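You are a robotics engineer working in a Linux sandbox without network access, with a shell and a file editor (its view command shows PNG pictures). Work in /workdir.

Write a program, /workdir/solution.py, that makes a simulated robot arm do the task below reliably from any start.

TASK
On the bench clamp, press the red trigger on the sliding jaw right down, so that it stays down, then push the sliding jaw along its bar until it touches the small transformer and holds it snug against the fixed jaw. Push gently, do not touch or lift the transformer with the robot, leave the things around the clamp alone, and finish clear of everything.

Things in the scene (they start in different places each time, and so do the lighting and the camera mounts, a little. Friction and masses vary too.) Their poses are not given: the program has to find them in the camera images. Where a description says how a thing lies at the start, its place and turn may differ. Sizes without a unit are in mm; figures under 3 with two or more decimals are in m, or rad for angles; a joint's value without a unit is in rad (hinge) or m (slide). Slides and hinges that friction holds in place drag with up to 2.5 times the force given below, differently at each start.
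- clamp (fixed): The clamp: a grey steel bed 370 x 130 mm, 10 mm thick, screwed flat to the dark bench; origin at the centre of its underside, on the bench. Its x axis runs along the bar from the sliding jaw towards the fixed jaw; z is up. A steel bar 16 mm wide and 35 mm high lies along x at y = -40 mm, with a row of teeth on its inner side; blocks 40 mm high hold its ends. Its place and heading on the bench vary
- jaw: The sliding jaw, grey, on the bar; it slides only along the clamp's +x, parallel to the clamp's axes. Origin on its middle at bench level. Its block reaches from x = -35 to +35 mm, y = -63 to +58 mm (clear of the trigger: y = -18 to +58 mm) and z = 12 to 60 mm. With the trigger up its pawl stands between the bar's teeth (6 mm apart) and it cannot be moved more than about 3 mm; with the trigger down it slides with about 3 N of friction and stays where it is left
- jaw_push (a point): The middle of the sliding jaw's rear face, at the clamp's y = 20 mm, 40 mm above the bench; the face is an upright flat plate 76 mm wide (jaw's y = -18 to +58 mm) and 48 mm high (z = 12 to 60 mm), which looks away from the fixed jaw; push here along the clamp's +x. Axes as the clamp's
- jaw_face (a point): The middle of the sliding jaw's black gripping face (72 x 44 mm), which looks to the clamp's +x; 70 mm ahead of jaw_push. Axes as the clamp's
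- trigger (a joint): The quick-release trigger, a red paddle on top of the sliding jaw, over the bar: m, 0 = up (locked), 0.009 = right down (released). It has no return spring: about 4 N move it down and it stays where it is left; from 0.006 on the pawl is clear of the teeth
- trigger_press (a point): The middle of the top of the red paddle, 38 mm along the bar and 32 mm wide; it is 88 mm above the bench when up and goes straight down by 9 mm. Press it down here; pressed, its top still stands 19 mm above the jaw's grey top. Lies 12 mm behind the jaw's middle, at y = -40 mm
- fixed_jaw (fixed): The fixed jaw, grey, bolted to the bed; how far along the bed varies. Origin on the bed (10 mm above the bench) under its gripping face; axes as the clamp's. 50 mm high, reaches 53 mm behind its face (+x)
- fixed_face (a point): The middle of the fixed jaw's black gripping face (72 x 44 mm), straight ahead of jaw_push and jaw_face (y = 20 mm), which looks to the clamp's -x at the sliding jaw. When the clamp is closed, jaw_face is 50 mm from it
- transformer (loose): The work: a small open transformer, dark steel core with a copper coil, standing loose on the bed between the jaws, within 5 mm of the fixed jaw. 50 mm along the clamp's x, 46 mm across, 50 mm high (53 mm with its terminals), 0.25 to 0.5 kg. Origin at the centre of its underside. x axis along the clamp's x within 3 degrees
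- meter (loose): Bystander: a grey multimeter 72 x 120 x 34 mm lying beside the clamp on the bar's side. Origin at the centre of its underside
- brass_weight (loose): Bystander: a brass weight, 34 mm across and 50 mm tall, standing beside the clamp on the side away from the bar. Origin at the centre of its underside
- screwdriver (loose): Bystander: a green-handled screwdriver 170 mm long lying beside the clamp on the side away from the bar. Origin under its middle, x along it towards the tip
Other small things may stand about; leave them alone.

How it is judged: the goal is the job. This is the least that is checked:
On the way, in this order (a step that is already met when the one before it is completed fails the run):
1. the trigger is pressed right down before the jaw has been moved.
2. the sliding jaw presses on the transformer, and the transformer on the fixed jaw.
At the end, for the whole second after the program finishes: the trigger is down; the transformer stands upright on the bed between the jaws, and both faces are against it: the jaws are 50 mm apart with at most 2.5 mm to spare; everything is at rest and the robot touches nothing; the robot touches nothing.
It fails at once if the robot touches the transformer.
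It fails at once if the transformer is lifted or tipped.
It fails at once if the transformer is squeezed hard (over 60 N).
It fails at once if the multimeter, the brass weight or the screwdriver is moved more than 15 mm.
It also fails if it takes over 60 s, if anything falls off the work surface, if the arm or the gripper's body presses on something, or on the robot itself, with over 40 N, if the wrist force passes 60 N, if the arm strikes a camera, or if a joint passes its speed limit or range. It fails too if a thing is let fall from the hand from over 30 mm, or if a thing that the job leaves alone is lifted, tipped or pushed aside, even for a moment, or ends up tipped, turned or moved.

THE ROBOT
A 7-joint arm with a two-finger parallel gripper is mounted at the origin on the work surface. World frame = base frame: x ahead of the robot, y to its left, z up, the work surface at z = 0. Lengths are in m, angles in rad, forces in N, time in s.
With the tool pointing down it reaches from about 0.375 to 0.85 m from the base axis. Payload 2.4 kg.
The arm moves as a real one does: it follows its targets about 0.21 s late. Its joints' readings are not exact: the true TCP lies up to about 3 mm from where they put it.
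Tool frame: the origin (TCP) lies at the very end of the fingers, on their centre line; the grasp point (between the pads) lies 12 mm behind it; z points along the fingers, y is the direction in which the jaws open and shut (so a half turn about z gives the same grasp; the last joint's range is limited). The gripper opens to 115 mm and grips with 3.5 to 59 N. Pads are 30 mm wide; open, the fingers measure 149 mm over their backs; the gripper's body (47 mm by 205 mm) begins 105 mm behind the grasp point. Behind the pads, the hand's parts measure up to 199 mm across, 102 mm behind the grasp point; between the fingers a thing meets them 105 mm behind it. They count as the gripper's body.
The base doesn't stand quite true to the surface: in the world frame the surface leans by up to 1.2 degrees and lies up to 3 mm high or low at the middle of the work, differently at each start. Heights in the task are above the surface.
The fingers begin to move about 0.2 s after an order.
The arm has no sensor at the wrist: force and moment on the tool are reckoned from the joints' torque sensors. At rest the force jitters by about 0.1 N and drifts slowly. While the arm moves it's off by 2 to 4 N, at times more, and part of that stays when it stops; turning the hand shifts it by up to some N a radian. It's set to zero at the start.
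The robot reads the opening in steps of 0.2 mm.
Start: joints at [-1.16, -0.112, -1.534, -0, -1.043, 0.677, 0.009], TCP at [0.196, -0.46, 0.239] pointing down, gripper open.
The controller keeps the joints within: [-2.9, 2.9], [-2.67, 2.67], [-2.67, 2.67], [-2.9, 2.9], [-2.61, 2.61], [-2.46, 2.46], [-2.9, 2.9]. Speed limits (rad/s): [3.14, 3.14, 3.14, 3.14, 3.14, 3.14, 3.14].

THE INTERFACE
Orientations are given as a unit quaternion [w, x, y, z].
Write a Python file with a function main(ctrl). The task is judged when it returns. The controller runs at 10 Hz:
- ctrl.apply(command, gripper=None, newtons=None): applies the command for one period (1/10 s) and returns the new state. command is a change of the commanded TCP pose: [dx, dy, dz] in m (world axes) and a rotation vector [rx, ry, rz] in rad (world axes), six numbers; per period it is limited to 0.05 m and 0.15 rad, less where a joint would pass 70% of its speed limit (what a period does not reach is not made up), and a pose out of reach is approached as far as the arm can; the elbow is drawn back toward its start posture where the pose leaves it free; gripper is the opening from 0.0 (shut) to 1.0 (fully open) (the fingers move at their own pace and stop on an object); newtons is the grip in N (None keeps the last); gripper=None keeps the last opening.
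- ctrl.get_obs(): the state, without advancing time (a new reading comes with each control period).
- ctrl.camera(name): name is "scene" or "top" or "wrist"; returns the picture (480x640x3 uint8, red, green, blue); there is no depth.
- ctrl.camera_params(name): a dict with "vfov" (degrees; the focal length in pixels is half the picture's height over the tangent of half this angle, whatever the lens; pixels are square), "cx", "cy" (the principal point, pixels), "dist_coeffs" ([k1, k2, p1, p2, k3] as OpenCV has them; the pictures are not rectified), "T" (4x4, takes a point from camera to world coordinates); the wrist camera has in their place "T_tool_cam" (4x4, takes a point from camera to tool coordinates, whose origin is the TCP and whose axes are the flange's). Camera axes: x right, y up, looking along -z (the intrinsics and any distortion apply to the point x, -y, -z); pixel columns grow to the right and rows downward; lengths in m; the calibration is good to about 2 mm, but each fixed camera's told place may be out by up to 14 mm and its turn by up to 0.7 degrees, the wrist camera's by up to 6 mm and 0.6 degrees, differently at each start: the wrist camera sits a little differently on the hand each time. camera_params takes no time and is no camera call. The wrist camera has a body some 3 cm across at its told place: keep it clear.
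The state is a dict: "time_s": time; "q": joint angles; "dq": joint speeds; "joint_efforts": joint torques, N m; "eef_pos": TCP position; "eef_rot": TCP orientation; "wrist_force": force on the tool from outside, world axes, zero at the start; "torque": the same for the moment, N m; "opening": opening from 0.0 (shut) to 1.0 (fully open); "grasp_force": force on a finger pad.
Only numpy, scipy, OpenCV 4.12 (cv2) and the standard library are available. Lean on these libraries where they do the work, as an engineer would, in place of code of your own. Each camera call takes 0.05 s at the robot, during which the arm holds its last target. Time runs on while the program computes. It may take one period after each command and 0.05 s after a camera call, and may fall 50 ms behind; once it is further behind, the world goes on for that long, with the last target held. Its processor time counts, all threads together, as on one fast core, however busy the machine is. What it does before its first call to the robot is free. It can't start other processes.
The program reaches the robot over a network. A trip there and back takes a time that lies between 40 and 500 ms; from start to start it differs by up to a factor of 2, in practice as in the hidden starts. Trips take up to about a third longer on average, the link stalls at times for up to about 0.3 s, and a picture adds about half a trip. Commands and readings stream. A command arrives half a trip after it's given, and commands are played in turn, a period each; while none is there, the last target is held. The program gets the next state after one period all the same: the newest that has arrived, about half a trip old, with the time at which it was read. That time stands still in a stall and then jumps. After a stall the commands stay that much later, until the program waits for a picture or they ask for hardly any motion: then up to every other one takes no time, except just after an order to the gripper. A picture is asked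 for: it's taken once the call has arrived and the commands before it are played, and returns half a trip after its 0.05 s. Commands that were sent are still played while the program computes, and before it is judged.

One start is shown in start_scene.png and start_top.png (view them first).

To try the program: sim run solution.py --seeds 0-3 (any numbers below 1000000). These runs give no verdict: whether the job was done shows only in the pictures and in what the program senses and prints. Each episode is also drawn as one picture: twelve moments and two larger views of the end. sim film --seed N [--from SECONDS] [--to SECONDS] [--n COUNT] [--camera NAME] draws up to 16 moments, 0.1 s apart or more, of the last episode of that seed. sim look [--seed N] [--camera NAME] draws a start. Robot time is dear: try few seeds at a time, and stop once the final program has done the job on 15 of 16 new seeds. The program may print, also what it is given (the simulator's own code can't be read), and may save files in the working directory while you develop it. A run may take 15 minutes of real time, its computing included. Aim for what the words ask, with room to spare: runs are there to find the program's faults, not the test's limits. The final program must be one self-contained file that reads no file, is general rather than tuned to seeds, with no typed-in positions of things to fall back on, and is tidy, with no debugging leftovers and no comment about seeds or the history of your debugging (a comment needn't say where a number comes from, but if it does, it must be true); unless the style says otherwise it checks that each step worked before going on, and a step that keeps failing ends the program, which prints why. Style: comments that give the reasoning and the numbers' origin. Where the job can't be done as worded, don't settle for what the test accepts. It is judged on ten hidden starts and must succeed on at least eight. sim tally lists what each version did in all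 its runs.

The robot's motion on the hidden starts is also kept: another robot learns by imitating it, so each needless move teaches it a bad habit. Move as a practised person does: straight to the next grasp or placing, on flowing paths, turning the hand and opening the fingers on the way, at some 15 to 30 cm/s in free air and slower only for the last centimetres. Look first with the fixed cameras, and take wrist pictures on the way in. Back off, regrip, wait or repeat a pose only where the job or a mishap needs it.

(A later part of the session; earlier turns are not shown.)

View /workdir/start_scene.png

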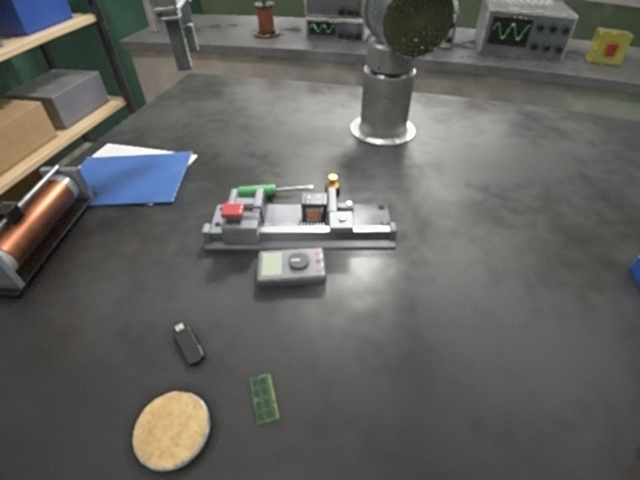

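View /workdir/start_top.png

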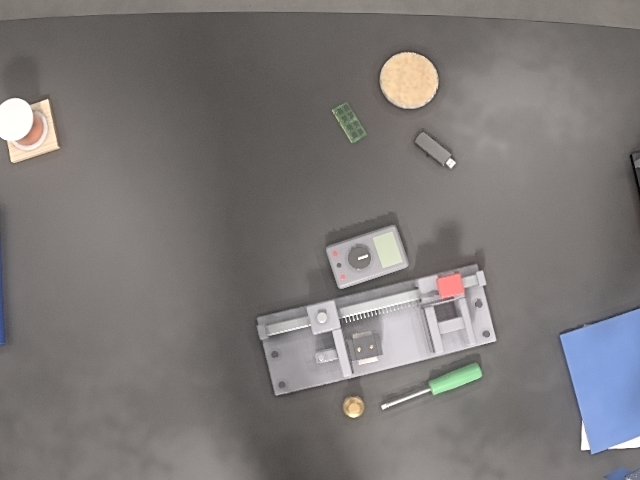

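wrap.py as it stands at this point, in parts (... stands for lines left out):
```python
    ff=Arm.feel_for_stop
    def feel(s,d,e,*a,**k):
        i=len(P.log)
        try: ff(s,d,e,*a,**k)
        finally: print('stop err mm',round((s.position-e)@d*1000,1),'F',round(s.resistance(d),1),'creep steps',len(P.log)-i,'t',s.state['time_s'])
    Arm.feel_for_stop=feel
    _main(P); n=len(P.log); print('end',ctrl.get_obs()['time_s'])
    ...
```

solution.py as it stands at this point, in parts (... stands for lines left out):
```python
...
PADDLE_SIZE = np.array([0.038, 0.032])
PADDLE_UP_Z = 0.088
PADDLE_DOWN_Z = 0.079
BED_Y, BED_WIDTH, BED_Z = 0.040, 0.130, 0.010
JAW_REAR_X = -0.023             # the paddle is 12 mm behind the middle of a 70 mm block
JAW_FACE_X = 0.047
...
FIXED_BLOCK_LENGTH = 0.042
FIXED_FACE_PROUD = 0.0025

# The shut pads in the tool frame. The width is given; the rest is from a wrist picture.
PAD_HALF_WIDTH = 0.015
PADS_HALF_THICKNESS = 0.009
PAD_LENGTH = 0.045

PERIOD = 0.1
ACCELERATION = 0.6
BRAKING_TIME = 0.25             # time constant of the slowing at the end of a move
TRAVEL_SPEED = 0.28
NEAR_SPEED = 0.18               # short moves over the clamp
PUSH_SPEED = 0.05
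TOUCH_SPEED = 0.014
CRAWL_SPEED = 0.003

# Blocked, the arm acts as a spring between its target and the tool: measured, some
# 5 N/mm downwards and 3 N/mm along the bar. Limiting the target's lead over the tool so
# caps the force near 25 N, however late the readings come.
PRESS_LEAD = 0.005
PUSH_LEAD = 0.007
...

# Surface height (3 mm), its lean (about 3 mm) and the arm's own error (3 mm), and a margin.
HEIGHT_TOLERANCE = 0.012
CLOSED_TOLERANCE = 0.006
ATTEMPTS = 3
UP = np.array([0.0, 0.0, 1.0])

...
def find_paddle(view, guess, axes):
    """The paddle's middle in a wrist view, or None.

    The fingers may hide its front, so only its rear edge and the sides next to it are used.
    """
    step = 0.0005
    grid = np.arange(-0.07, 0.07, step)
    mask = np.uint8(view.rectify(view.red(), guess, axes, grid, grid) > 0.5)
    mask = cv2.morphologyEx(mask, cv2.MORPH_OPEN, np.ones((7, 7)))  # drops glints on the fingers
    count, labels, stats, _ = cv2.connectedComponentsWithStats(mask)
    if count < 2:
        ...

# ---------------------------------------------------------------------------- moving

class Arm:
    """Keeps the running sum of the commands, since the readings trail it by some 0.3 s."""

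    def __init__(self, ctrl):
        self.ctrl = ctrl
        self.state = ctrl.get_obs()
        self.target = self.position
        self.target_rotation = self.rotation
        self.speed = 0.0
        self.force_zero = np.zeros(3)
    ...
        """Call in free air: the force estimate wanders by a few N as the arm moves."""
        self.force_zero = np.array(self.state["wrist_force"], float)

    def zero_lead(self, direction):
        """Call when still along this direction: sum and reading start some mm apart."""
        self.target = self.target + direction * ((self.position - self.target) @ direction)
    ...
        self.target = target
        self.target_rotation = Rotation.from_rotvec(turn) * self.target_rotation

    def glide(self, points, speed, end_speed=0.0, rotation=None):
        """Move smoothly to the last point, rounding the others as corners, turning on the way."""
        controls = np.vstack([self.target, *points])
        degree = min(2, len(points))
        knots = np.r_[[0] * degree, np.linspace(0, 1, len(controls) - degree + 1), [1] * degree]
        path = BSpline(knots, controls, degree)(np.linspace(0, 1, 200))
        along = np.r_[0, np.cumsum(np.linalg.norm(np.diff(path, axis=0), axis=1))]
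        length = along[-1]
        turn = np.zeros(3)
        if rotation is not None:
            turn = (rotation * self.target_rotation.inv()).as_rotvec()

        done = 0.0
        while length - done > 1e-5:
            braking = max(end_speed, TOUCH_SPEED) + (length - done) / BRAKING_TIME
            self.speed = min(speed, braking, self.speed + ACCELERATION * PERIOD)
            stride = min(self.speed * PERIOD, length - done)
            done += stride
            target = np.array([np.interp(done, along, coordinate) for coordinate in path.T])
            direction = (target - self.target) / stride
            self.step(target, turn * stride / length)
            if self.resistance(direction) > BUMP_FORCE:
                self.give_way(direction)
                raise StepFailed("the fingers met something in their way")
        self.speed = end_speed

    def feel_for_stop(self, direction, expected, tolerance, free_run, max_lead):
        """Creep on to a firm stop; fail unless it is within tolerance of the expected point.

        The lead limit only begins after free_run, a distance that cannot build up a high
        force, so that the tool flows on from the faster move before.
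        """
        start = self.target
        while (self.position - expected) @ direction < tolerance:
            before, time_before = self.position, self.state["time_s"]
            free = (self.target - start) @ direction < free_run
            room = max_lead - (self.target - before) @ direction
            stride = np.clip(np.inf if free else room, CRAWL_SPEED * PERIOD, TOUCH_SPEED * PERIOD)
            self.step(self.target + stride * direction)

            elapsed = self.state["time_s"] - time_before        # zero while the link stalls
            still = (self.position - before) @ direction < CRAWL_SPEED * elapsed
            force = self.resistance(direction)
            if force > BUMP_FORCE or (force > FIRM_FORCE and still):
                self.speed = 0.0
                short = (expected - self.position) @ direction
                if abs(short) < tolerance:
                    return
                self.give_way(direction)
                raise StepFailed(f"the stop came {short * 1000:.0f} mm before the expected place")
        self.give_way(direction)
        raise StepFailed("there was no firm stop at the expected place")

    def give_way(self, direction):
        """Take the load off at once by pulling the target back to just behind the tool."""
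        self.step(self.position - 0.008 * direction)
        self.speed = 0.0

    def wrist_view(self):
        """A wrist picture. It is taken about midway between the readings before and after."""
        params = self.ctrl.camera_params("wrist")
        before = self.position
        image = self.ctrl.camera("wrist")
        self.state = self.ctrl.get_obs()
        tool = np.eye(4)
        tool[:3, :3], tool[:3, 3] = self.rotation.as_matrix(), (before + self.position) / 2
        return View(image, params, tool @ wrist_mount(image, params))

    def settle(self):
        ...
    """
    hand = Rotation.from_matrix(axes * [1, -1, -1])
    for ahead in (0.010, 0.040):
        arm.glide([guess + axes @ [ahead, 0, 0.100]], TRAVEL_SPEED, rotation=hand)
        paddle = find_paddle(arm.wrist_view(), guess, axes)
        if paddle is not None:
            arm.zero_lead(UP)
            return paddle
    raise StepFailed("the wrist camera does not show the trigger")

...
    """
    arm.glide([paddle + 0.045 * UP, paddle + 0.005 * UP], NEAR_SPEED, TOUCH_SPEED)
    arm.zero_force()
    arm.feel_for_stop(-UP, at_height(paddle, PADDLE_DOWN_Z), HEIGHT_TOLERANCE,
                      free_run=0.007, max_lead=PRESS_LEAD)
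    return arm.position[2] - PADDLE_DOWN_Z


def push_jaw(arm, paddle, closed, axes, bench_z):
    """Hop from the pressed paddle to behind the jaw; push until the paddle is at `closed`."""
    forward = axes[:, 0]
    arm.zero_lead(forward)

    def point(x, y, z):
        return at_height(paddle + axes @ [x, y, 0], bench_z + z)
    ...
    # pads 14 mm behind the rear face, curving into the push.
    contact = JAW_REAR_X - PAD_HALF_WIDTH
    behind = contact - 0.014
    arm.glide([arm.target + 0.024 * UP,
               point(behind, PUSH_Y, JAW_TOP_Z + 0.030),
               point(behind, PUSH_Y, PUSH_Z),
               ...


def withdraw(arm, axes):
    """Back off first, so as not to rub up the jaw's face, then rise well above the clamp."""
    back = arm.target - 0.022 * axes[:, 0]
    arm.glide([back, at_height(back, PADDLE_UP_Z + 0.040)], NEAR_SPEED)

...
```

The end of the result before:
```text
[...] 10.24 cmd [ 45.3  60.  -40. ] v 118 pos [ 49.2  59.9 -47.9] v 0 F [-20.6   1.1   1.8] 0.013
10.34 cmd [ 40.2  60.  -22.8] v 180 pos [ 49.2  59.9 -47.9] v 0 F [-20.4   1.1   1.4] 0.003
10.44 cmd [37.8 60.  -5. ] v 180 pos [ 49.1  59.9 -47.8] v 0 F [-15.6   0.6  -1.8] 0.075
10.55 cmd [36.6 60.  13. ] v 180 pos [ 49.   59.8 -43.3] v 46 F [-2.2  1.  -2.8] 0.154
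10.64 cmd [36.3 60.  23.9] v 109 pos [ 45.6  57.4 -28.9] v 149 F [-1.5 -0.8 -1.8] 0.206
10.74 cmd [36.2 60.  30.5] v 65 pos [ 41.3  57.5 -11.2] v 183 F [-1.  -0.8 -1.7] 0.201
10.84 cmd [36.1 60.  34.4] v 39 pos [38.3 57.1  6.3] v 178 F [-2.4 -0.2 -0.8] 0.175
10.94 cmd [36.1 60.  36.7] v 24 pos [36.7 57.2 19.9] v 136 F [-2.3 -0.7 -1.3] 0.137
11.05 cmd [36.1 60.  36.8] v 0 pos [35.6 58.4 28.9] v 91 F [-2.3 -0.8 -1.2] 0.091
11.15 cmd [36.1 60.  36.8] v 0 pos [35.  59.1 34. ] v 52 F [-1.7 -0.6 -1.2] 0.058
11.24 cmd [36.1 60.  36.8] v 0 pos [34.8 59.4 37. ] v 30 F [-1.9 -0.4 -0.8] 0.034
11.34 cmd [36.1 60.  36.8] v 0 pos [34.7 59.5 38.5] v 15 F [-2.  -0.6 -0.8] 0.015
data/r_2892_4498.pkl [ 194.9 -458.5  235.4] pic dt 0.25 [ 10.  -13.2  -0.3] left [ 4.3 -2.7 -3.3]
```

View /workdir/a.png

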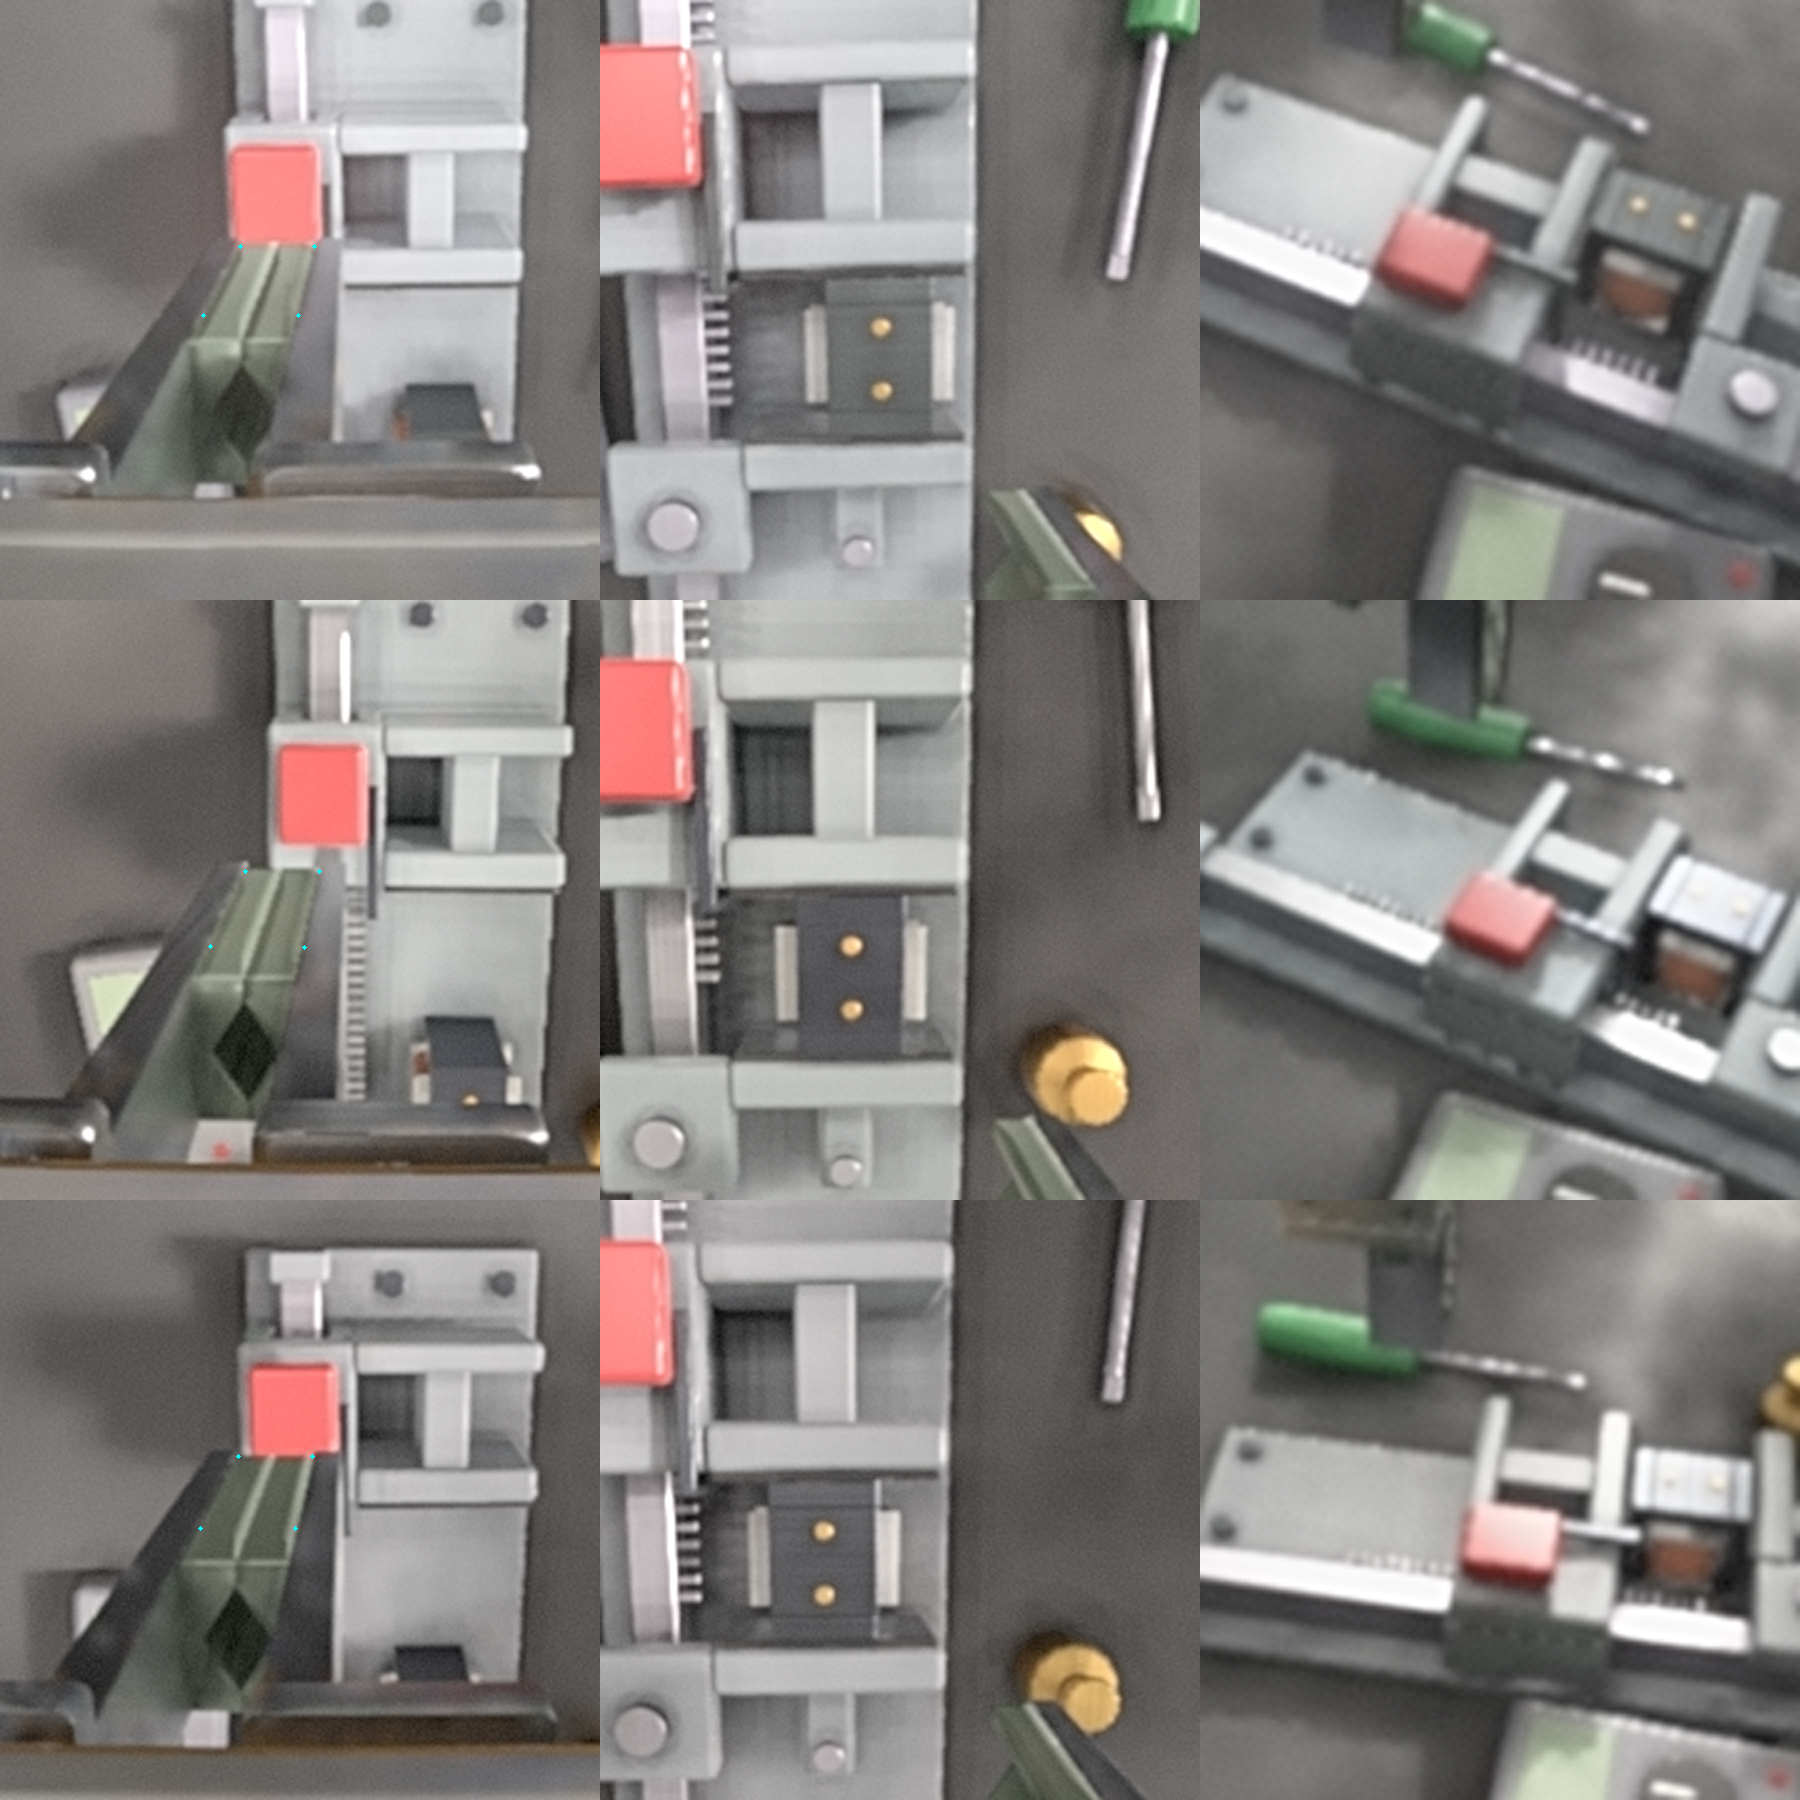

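```bash
cd /workdir; python3 - <<'E'
s=open('solution.py').read()
def rep(a,b):
    global s
    assert s.count(a)==1,a
    s=s.replace(a,b)
rep('''PERIOD = 0.1
ACCELERATION = 0.6
''','''# The robot's given start. Commands add up from here, not from the first reading, which
# can lie several mm off it.
START_TCP = np.array([0.196, -0.460, 0.239])

PERIOD = 0.1
ACCELERATION = 0.9
''')
rep('''PUSH_SPEED = 0.05
''','''PUSH_SPEED = 0.05
PICTURE_SPEED = 0.03            # slow enough to know where the wrist picture was taken
''')
rep('''# caps the force near 25 N, however late the readings come.''','''# holds the force to about 25 N, however late the readings come.''')
rep('''CLOSED_TOLERANCE = 0.006
''','''# The pictures predict the closed jaw's place to some 3 mm; a jaw still locked stops
# several cm short.
CLOSED_TOLERANCE = 0.008
''')
rep('''BED_Y, BED_WIDTH''','''BED_Y, BED_WIDTH''')
rep('''# The shut pads in the tool frame.''','''PADDLE_THICKNESS = 0.010        # estimated from a scene picture

# The shut pads in the tool frame.''')
rep('''    The fingers may hide its front, so only its rear edge and the sides next to it are used.
''','''    The fingers may hide its front, so only its rear edge and the sides next to it are used.
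    The camera looks from behind, so the rear edge of the red is the paddle's lower one.
''')
rep('''    mask = np.uint8(view.rectify(view.red(), guess, axes, grid, grid) > 0.5)
''','''    underside = guess - PADDLE_THICKNESS * UP
    mask = np.uint8(view.rectify(view.red(), underside, axes, grid, grid) > 0.5)
''')
rep("self.target = self.position\n","self.target = START_TCP\n")
a=s.index("    def zero_lead"); b=s.index("    def step(")
s=s[:a]+s[b:]
rep("            arm.zero_lead(UP)\n","")
rep("    arm.zero_lead(forward)\n","")
a=s.index("    def glide("); b=s.index("    def wrist_view")
s=s[:a]+'''    def glide(self, points, speed, end_speed=0.0, rotation=None):
        """Move smoothly to the last point, rounding the others as corners, turning on the way."""
        controls = np.vstack([self.target, *points])
        degree = min(2, len(points))
        knots = np.r_[[0] * degree, np.linspace(0, 1, len(controls) - degree + 1), [1] * degree]
        path = BSpline(knots, controls, degree)(np.linspace(0, 1, 200))
        along = np.r_[0, np.cumsum(np.linalg.norm(np.diff(path, axis=0), axis=1))]
        length = along[-1]
        turn = np.zeros(3)
        if rotation is not None:
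            turn = (rotation * self.target_rotation.inv()).as_rotvec()

        strides = plan_strides(length, self.speed, speed, end_speed)
        for stride, done in zip(strides, np.cumsum(strides)):
            target = np.array([np.interp(done, along, coordinate) for coordinate in path.T])
            direction = (target - self.target) / stride
            self.step(target, turn * stride / length)
            if self.resistance(direction) > BUMP_FORCE:
                self.give_way(direction)
                raise StepFailed("the fingers met something in their way")
        self.speed = end_speed

    def feel_for_stop(self, direction, expected, tolerance, free_run, max_lead):
        """Creep on to a firm stop and let go; return its place, which must be near `expected`.

        The lead limit only begins after free_run, a distance that cannot build up a high
        force, so that the tool flows on from the faster move before.
        """
        start = self.target
        firm = False
        while not firm and (self.position - expected) @ direction < tolerance:
            before, time_before = self.position, self.state["time_s"]
            free = (self.target - start) @ direction < free_run
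            room = np.inf if free else max_lead - (self.target - before) @ direction
            stride = np.clip(room, CRAWL_SPEED * PERIOD, TOUCH_SPEED * PERIOD)
            self.step(self.target + stride * direction)

            elapsed = self.state["time_s"] - time_before        # zero while the link stalls
            still = (self.position - before) @ direction < CRAWL_SPEED * elapsed
            force = self.resistance(direction)
            firm = force > BUMP_FORCE or (force > FIRM_FORCE and still)

        stop = self.position
        self.give_way(direction)
        if not firm:
            raise StepFailed("there was no firm stop at the expected place")
        short = (expected - stop) @ direction
        if short > tolerance:
            raise StepFailed(f"the stop came {short * 1000:.0f} mm before the expected place")
        return stop

    def give_way(self, direction):
        """Take the load off at once, so that the next move does not rub along the surface."""
        lead = (self.target - self.position) @ direction
        self.step(self.target - (lead + 0.004) * direction)
        self.speed = 0.0

'''+s[b:]
rep('''class Arm:''','''def plan_strides(length, start_speed, top_speed, end_speed):
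    """Split a path's length into control periods: speed up, cruise, then brake softly."""
    strides, speed, left = [], start_speed, length
    while left > 1e-4:
        braking = max(end_speed, TOUCH_SPEED) + left / BRAKING_TIME
        speed = min(top_speed, braking, speed + ACCELERATION * PERIOD)
        strides.append(speed * PERIOD)
        left -= strides[-1]
    # Spread the last stride's excess over all: cutting it short would jerk the next move.
    return [stride * length / (length - left) for stride in strides]


class Arm:''')
rep('''        """A wrist picture. It is taken about midway between the readings before and after."""
''','''        """A wrist picture, with the camera's pose.

        It is taken about midway in time between the readings before and after. The arm is
        braking, so it has by then covered some three quarters of the way between them.
        """
''')
rep('''        tool[:3, :3], tool[:3, 3] = self.rotation.as_matrix(), (before + self.position) / 2
''','''        tool[:3, :3] = self.rotation.as_matrix()
        tool[:3, 3] = before + 0.75 * (self.position - before)
''')
rep("TRAVEL_SPEED, rotation=hand)","TRAVEL_SPEED, PICTURE_SPEED, hand)")
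rep('''    arm.feel_for_stop(-UP, at_height(paddle, PADDLE_DOWN_Z), HEIGHT_TOLERANCE,
                      free_run=0.007, max_lead=PRESS_LEAD)
    return arm.position[2] - PADDLE_DOWN_Z''','''    stop = arm.feel_for_stop(-UP, at_height(paddle, PADDLE_DOWN_Z), HEIGHT_TOLERANCE,
                             free_run=0.007, max_lead=PRESS_LEAD)
    return stop[2] - PADDLE_DOWN_Z''')
rep("arm.target + 0.024 * UP","arm.target + 0.014 * UP")
rep("arm.target - 0.022 * axes","arm.target - 0.014 * axes")
rep('''    """Back off first, so as not to rub up the jaw's face, then rise well above the clamp."""''','''    """Curve back from the jaw and rise well above the clamp's highest point."""''')
open('solution.py','w').write(s)
w=open('wrap.py').read()
w=w.replace("""        try: ff(s,d,e,*a,**k)
        finally: print('stop err mm',round((s.position-e)@d*1000,1),'F',round(s.resistance(d),1),'creep steps',len(P.log)-i,'t',s.state['time_s'])""","""        try: return ff(s,d,e,*a,**k)
        finally: print('stop err mm',((s.position-e)*1000).round(1),round((s.position-e)@d*1000,1),'F',round(s.resistance(d),1),'creep steps',len(P.log)-i,'t',s.state['time_s'])""")
open('wrap.py','w').write(w)
E
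cat solution.py wrap.py > dev.py; sim run dev.py --seeds 4-7; python3 ana.py 4 1
```

View /workdir/a.png

```text
seed 4: ran (13.91 s, 0.05 s of it while the program computed)
  peaks (forces smoothed over 0.04 s; joint_speed as a share of its limit): {'wrist_N': 21.88, 'joint_speed': 0.3}
  printed:
    stop err mm [-0.2 -0.1  3.9] -3.9 F 18.8 creep steps 18 t 5.65
    stop err mm [-0.9 -1.1 -0.3] -1.3 F 16.7 creep steps 15 t 9.35
    Done: the trigger is down and the jaw is firm against the transformer.
    end 10.65
    mount [-1.3 -0.6  0. ] top err [ -2.  -15.7   0. ] travel 0.06550000000000006
seed 5: ran (14.72 s, 0.06 s of it while the program computed)
  peaks (forces smoothed over 0.04 s; joint_speed as a share of its limit): {'wrist_N': 21.77, 'joint_speed': 0.26}
  printed:
    stop err mm [-0.1  0.1  1.3] -1.3 F 20.3 creep steps 19 t 5.825
    stop err mm [-1.3  1.1 -0.3] 1.1 F 17.0 creep steps 16 t 10.225
    Done: the trigger is down and the jaw is firm against the transformer.
    end 11.425
    mount [1.3 0.  0. ] top err [-2.  -6.2  0. ] travel 0.09650000000000007
seed 6: ran (27.28 s, 0.06 s of it while the program computed)
  peaks (forces smoothed over 0.04 s; joint_speed as a share of its limit): {'wrist_N': 27.71, 'joint_speed': 0.27}
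  printed:
    stop err mm [-0.2 -0.   4.3] -4.3 F 21.4 creep steps 15 t 5.55
    stop err mm [-1.5 10.2 -0.9] 10.2 F 4.3 creep steps 18 t 9.45
    Attempt failed: there was no firm stop at the expected place
    stop err mm [-0.4 -0.1  4.4] -4.4 F 21.9 creep steps 15 t 13.975
    stop err mm [ 0.1 10.5 -0.5] 10.5 F 0.8 creep steps 10 t 15.875
    Attempt failed: there was no firm stop at the expected place
    stop err mm [-0.5  0.1  4.4] -4.4 F 26.5 creep steps 15 t 20.4667
    stop err mm [ 0.1  9.9 -0.6] 9.9 F 0.1 creep steps 10 t 22.375
    Attempt failed: there was no firm stop at the expected place
    Stopped: the clamp is not closed after 3 attempts
    end 23.975
    mount [-5.1  0.5  0. ] top err [56.  -5.5  0. ] travel 0.05800000000000005
seed 7: ran (13.66 s)
  peaks (forces smoothed over 0.04 s; joint_speed as a share of its limit): {'wrist_N': 23.22, 'joint_speed': 0.24}
  printed:
    stop err mm [ 0.2 -0.1  2. ] -2.0 F 21.7 creep steps 18 t 5.4167
    stop err mm [-0.2  1.9 -0.1] 1.9 F 19.2 creep steps 16 t 9.0167
    Done: the trigger is down and the jaw is firm against the transformer.
    end 10.3167
    mount [-4.4 -2.5  0. ] top err [-2.  -2.7  0. ] travel 0.05600000000000005
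seed 4 drawn, picture: /workdir/pics/film_9_4.png
seed 5 drawn, picture: /workdir/pics/film_9_5.png
seed 6 drawn, picture: /workdir/pics/film_9_6.png
seed 7 drawn, picture: /workdir/pics/film_9_7.png
4 run
data/r_5369_4424.pkl [ 193.7 -454.5  230. ] pic dt 0.15839999999999987 [14.7 -7.4 -0.7] left [13.2 -4.1 -5.2]
data/r_5368_8179.pkl [ 195.4 -458.2  235.5] pic dt 0.20829999999999993 [ 18.  -15.5  -1.6] left [ 7.7 -5.9 -2.7]
0.32 cmd [-466.7  398.8  146.8] v 90 pos [-473.7  404.4  147.5] v 1 F [-0.1  0.  -0.1] 0.003
0.41 cmd [-452.8  387.4  145.3] v 180 pos [-473.7  404.4  147.5] v 0 F [ 0.  -0.2 -0.1] 0.001
0.52 cmd [-432.   370.4  143.1] v 270 pos [-473.1  403.4  147.9] v 12 F [-0.4  1.1 -1.2] 0.158
0.62 cmd [-410.4  352.8  140.9] v 280 pos [-468.5  396.1  150.1] v 89 F [-1.8  1.5 -0.1] 0.341
0.72 cmd [-388.8  335.2  138.6] v 280 pos [-454.6  385.   149.1] v 178 F [-2.2  0.7 -0.3] 0.534
0.82 cmd [-367.2  317.6  136.3] v 280 pos [-436.7  369.8  147.6] v 236 F [-2.4  0.7  0.2] 0.657
0.92 cmd [-345.6  300.   134.1] v 280 pos [-416.5  352.8  145.8] v 265 F [-2.4  0.7 -0.6] 0.725
1.02 cmd [-324.   282.3  131.8] v 280 pos [-395.3  335.3  143.8] v 276 F [-1.4 -0.2  0.5] 0.764
1.11 cmd [-302.4  264.7  129.6] v 280 pos [-375.6  319.   141.9] v 256 F [-2.6  0.5  1. ] 0.786
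1.21 cmd [-280.8  247.1  127.3] v 280 pos [-353.9  301.3  139.7] v 281 F [-2.  -0.8 -0.2] 0.802
1.32 cmd [-259.2  229.5  125. ] v 280 pos [-330.4  282.2  137.3] v 303 F [-1.4 -0.3 -0.3] 0.81
1.42 cmd [-237.6  211.9  122.8] v 280 pos [-308.8  264.7  135. ] v 279 F [-2.7 -0.6 -0.3] 0.812
1.52 cmd [-216.   194.2  120.5] v 280 pos [-286.5  247.9  133. ] v 280 F [-1.9 -0.4 -0.3] 0.81
1.62 cmd [-194.4  176.6  118.3] v 280 pos [-264.5  231.1  132.5] v 277 F [-2.4 -0.9  1.5] 0.804
1.72 cmd [-172.8  159.   116. ] v 280 pos [-241.8  215.6  127.5] v 280 F [-0.9  0.1 -0.5] 0.794
1.82 cmd [-151.1  141.4  113.7] v 280 pos [-220.3  198.2  124.6] v 278 F [-1.1 -0.1 -0.6] 0.778
1.92 cmd [-129.5  123.8  111.5] v 280 pos [-199.3  179.9  122.5] v 280 F [-1.  -0.5  0.2] 0.759
1.98 cmd [-107.9  106.1  109.2] v 280 pos [-185.1  167.5  120.9] v 188 F [-1.8 -0.5 -0.5] 0.748
2.12 cmd [-86.3  88.5 107. ] v 280 pos [-156.4  144.3  117.8] v 371 F [-1.3  0.  -0.7] 0.716
2.22 cmd [-64.7  70.9 104.7] v 280 pos [-134.8  126.8  115.5] v 278 F [-0.3 -0.6 -0.4] 0.693
2.32 cmd [-43.1  53.3 102.4] v 280 pos [-113.3  109.3  113.1] v 278 F [-0.6 -1.2  0.9] 0.667
2.42 cmd [-21.5  35.7 100.2] v 280 pos [-91.7  91.9 110.7] v 278 F [-1.5 -0.6  0.9] 0.642
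2.52 cmd [-5.3 22.4 98.5] v 210 pos [-70.2  74.4 108.3] v 279 F [-1.1 -0.6  1.5] 0.617
2.61 cmd [ 4.4 14.5 97.5] v 126 pos [-50.4  58.4 106.1] v 256 F [-2.1 -1.1  0.5] 0.581
2.72 cmd [10.3  9.7 96.8] v 76 pos [-28.3  40.8 103.2] v 284 F [-1.7 -1.  -0.1] 0.475
2.82 cmd [13.8  6.9 96.5] v 45 pos [-11.9  28.3 100.8] v 207 F [-0.9 -1.2  0. ] 0.344
3.12 cmd [11.4  5.6 84.9] v 119 pos [ 9.5  9.3 99.3] v 287 F [-0.5 -1.3 -0.5] 0.062
3.23 cmd [ 8.1  3.9 67.5] v 178 pos [10.6  7.9 99.5] v 18 F [-1.  -1.1 -0.2] 0.023
3.33 cmd [ 5.4  2.5 49.9] v 178 pos [10.5  6.5 97.8] v 22 F [-0.9 -0.4  0.6] 0.055
3.42 cmd [ 3.3  1.4 32.2] v 178 pos [10.7  2.4 90.4] v 85 F [-0.3 -1.8  1.6] 0.177
3.52 cmd [ 2.3  0.9 18.9] v 134 pos [ 9.1  3.1 73.8] v 166 F [ 0.  -1.4 -0.4] 0.21
3.62 cmd [ 2.   0.7 10.9] v 80 pos [ 5.9  2.8 55.8] v 183 F [-0.7 -1.5  0.5] 0.208
3.68 cmd [1.8 0.6 6.1] v 48 pos [ 4.2  2.3 45.9] v 101 F [-0.6 -1.9  0.5] 0.19
3.83 cmd [1.8 0.6 3.2] v 29 pos [ 1.4  2.  26. ] v 201 F [-1.6 -1.3  0.2] 0.133
3.92 cmd [1.8 0.6 1.5] v 17 pos [ 0.5  1.3 17.2] v 88 F [-1.3 -1.   0.4] 0.094
4.03 cmd [1.8 0.6 0.1] v 14 pos [ 0.1  0.6 11.9] v 54 F [-1.4 -1.   1.3] 0.061
4.12 cmd [ 1.8  0.6 -1.3] v 14 pos [-0.   0.3  8.4] v 35 F [-1.4 -1.2  1.5] 0.039
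4.22 cmd [ 1.8  0.6 -2.7] v 14 pos [-0.1  0.2  6. ] v 24 F [-1.5 -1.1  1.2] 0.027
4.33 cmd [ 1.8  0.6 -4.1] v 14 pos [-0.1  0.1  4.2] v 18 F [-1.4 -1.2  1.4] 0.022
4.42 cmd [ 1.8  0.6 -5.5] v 14 pos [-0.1  0.2  2.5] v 17 F [-1.4 -1.6  1.8] 0.02
4.52 cmd [ 1.8  0.6 -6.9] v 14 pos [-0.1  0.2  1.4] v 10 F [-0.9 -0.6  5.5] 0.006
4.62 cmd [ 1.8  0.6 -7.2] v 3 pos [-0.1  0.2  1.1] v 4 F [-1.   0.1  9.4] 0.012
4.72 cmd [ 1.8  0.6 -7.5] v 3 pos [-0.1  0.2 -0.3] v 14 F [-1.1 -0.2  9. ] 0.018
4.82 cmd [ 1.8  0.6 -8.9] v 13 pos [-0.1  0.2 -1.6] v 13 F [-1.1 -0.4  8.8] 0.012
4.92 cmd [  1.8   0.6 -10.1] v 13 pos [-0.1  0.2 -2.3] v 7 F [-1.  -0.2  8.8] 0.007
5.02 cmd [  1.8   0.6 -10.8] v 7 pos [-0.1  0.2 -2.8] v 5 F [-0.8 -0.1  9.1] 0.012
5.12 cmd [  1.8   0.6 -11.4] v 5 pos [-0.   0.2 -3.9] v 11 F [-0.5 -0.2  9. ] 0.018
5.22 cmd [  1.8   0.6 -12.5] v 11 pos [-0.   0.2 -5.1] v 11 F [-0.4 -0.3  9.1] 0.014
5.32 cmd [  1.8   0.6 -13.6] v 11 pos [ 0.   0.2 -5.9] v 8 F [-0.4 -0.5  8.9] 0.011
5.42 cmd [  1.8   0.6 -14.4] v 8 pos [ 0.   0.2 -6.7] v 8 F [-0.3 -0.5  8.8] 0.011
5.53 cmd [  1.8   0.6 -15.2] v 8 pos [ 0.1  0.2 -7.6] v 10 F [-0.7 -0.4 12.8] 0.016
5.62 cmd [  1.8   0.6 -16.2] v 10 pos [ 0.1  0.1 -7.7] v 0 F [-0.7  0.4 14.9] 0.004
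5.72 cmd [  1.8   0.6 -16.5] v 3 pos [ 0.1  0.1 -7.7] v 0 F [-0.7  1.1 16.9] 0.002
5.83 cmd [ 1.8  0.6 -7.2] v 93 pos [ 0.1  0.1 -7.7] v 1 F [-0.6  2.  20.7] 0.002
5.92 cmd [-1.   3.8  0. ] v 84 pos [ 0.1  0.1 -7.8] v 0 F [-0.6  2.5 23. ] 0.001
6.02 cmd [-12.   16.6   3.9] v 174 pos [ 0.1  0.1 -7.8] v 0 F [-0.6  2.5 22.9] 0.001
6.12 cmd [-23.5  29.8   3.4] v 175 pos [-0.   0.2 -7.6] v 2 F [ 1.1 -1.3  8.1] 0.054
6.22 cmd [-34.8  42.9   0.5] v 175 pos [-4.7  5.1 -4.4] v 75 F [-0.7 -3.1 -0.5] 0.256
6.33 cmd [-45.   54.6  -7.2] v 174 pos [-13.3  14.9   2.2] v 147 F [ 0.3 -2.7  0.5] 0.357
6.42 cmd [-50.1  60.5 -22.4] v 171 pos [-23.   24.9   4.7] v 141 F [ 1.1 -2.7  0.8] 0.356
6.53 cmd [-49.2  60.6 -38.8] v 164 pos [-34.7  38.    2.5] v 176 F [ 1.3 -3.5  1. ] 0.383
6.62 cmd [-45.4  60.6 -47.8] v 98 pos [-43.9  47.9  -4.3] v 152 F [-0.3 -2.7  1. ] 0.347
6.72 cmd [-40.2  60.6 -50.2] v 57 pos [-49.2  56.1 -16.8] v 159 F [-1.8 -2.9  1.7] 0.266
6.83 cmd [-35.2  60.6 -50.2] v 50 pos [-49.6  60.3 -29.3] v 132 F [-1.3 -1.7  1.1] 0.162
6.92 cmd [-30.2  60.6 -50.2] v 50 pos [-49.5  59.2 -37.2] v 80 F [-1.8 -2.6  0.6] 0.086
7.03 cmd [-25.2  60.6 -50.2] v 50 pos [-44.9  60.7 -43.5] v 79 F [-0.9 -1.6 -0.6] 0.095
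7.12 cmd [-20.3  60.6 -50.2] v 50 pos [-39.8  60.  -45.2] v 55 F [-2.  -1.8 -0.3] 0.104
7.22 cmd [-15.3  60.6 -50.2] v 50 pos [-35.2  59.8 -45.7] v 46 F [-5.5 -1.   1.1] 0.122
7.33 cmd [-10.3  60.6 -50.2] v 50 pos [-29.9  59.7 -45.7] v 53 F [-5.2 -0.5  2.5] 0.106
7.42 cmd [ -5.3  60.6 -50.2] v 50 pos [-25.   59.7 -46.2] v 49 F [-5.4 -1.   2.2] 0.095
7.53 cmd [ -0.3  60.6 -50.2] v 50 pos [-19.3  59.7 -46.5] v 57 F [-4.9 -1.4  2.5] 0.092
7.62 cmd [  4.7  60.6 -50.2] v 50 pos [-14.3  59.7 -46.8] v 51 F [-5.  -1.6  2.2] 0.093
7.72 cmd [  9.7  60.6 -50.2] v 50 pos [ -9.2  59.8 -47. ] v 50 F [-5.3 -1.6  2.2] 0.092
7.83 cmd [ 14.6  60.6 -50.2] v 50 pos [ -4.2  59.9 -47.2] v 50 F [-4.9 -1.7  1.9] 0.091
7.92 cmd [ 19.6  60.6 -50.2] v 50 pos [  0.4  60.  -47.5] v 46 F [-5.4 -1.7  2.4] 0.09
8.03 cmd [ 24.6  60.6 -50.2] v 50 pos [  6.2  60.2 -47.9] v 58 F [-4.6 -2.6  2.2] 0.09
8.12 cmd [ 29.6  60.6 -50.2] v 50 pos [ 10.9  60.5 -48.3] v 47 F [-4.3 -2.4  2.3] 0.091
8.22 cmd [ 34.6  60.6 -50.2] v 50 pos [ 16.3  60.9 -48.8] v 55 F [-4.5 -2.8  2.3] 0.09
8.32 cmd [ 39.6  60.6 -50.2] v 50 pos [ 21.3  61.2 -48.9] v 50 F [-4.2 -3.4 -0.2] 0.089
8.42 cmd [ 44.6  60.6 -50.2] v 50 pos [ 25.9  61.2 -48.8] v 46 F [-4.3 -4.4 -1.9] 0.089
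8.52 cmd [ 48.1  60.6 -50.2] v 36 pos [ 30.9  61.5 -48.5] v 50 F [-4.2 -4.2 -2.3] 0.091
8.62 cmd [ 50.3  60.6 -50.2] v 22 pos [ 36.3  61.7 -48.2] v 54 F [-4.1 -3.5 -2.6] 0.087
8.72 cmd [ 51.7  60.6 -50.2] v 14 pos [ 41.1  61.8 -48. ] v 48 F [-3.9 -3.2 -2.6] 0.076
8.82 cmd [ 53.1  60.6 -50.2] v 14 pos [ 44.8  61.8 -47.8] v 37 F [-3.9 -2.2 -2.3] 0.056
8.93 cmd [ 54.5  60.6 -50.2] v 14 pos [ 47.3  61.8 -47.7] v 25 F [-4.2 -1.8 -2.4] 0.038
9.02 cmd [ 55.9  60.6 -50.2] v 14 pos [ 49.   61.8 -47.6] v 16 F [-4.2 -1.2 -2.4] 0.031
9.12 cmd [ 57.3  60.6 -50.2] v 14 pos [ 50.6  61.8 -47.5] v 17 F [-3.7 -1.  -2. ] 0.027
9.22 cmd [ 58.7  60.6 -50.2] v 14 pos [ 52.1  61.8 -47.5] v 15 F [-3.8 -0.7 -1.5] 0.027
9.32 cmd [ 60.1  60.6 -50.2] v 14 pos [ 53.5  61.7 -47.4] v 15 F [-4.  -0.3 -0.5] 0.026
9.43 cmd [ 61.5  60.6 -50.2] v 14 pos [ 55.   61.5 -47.2] v 15 F [-4.1  0.1  0.1] 0.026
9.53 cmd [ 62.9  60.6 -50.2] v 14 pos [ 56.3  61.3 -47.1] v 13 F [-5.1  0.3  0.4] 0.036
9.62 cmd [ 64.3  60.6 -50.2] v 14 pos [ 57.6  61.3 -47.1] v 13 F [-4.9  0.7  1.1] 0.025
9.72 cmd [ 65.7  60.6 -50.2] v 14 pos [ 59.1  61.3 -47.1] v 15 F [-4.7  0.9  1.6] 0.025
9.82 cmd [ 67.1  60.6 -50.2] v 14 pos [ 59.5  61.3 -47.1] v 4 F [-8.   0.8  2.3] 0.023
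9.93 cmd [ 68.3  60.6 -50.2] v 12 pos [ 59.6  61.3 -47.1] v 0 F [-12.2   0.2   2.4] 0.021
10.03 cmd [ 68.6  60.6 -50.2] v 3 pos [ 59.6  61.3 -47.1] v 0 F [-15.   -0.1   2.6] 0.021
10.12 cmd [ 68.9  60.6 -50.2] v 3 pos [ 59.6  61.3 -47. ] v 0 F [-17.3  -0.3   2.6] 0.018
10.22 cmd [ 57.4  60.6 -50.2] v 116 pos [ 59.6  61.3 -47. ] v 0 F [-18.8  -0.5   2.8] 0.012
10.32 cmd [ 51.1  60.6 -44.6] v 84 pos [ 59.6  61.3 -47. ] v 0 F [-19.7  -0.7   2.9] 0.002
10.43 cmd [ 46.7  60.6 -27.4] v 177 pos [ 59.6  61.3 -47. ] v 0 F [-16.9  -0.2   2.2] 0.08
10.53 cmd [44.8 60.6 -9.7] v 178 pos [ 59.5  60.5 -47.2] v 8 F [-2.3  0.3 -0.1] 0.088
10.62 cmd [43.8 60.6  8.1] v 178 pos [ 55.8  58.8 -42.2] v 64 F [ 0.6 -2.5 -1.7] 0.148
10.72 cmd [43.5 60.6 20.4] v 123 pos [ 50.2  59.9 -27.9] v 154 F [-1.1 -2.6 -1.1] 0.192
10.82 cmd [43.4 60.6 27.8] v 74 pos [46.7 58.4 -9.6] v 187 F [ 0.4 -2.   0.7] 0.193
10.93 cmd [43.4 60.6 32.2] v 44 pos [44.6 58.1  7.2] v 169 F [-0.3 -1.5  0.4] 0.169
11.03 cmd [43.4 60.6 34.9] v 27 pos [43.4 58.6 19.6] v 125 F [-0.4 -2.   0.1] 0.126
11.12 cmd [43.4 60.6 36.5] v 16 pos [42.7 59.4 27.1] v 75 F [-0.4 -2.4 -0.7] 0.091
11.22 cmd [43.4 60.6 36.5] v 0 pos [42.3 60.2 32.6] v 56 F [-0.5 -2.8 -1. ] 0.057
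11.32 cmd [43.4 60.6 36.5] v 0 pos [42.2 60.5 35.9] v 33 F [-0.5 -2.9 -1.2] 0.035
11.43 cmd [43.4 60.6 36.5] v 0 pos [42.1 60.6 37.9] v 20 F [ 0.1 -2.8 -1.4] 0.016
data/r_5370_3877.pkl [ 195.5 -458.2  235.5] pic dt 0.23329999999999984 [ 17.2 -23.9  -2.7] left [ 6.1 -7.5 -2.7]
data/r_5371_28.pkl [ 195.3 -458.3  235.4] pic dt 0.4333 [ 52.5 -34.6  -5.7] left [ 7. -4. -3.]
```

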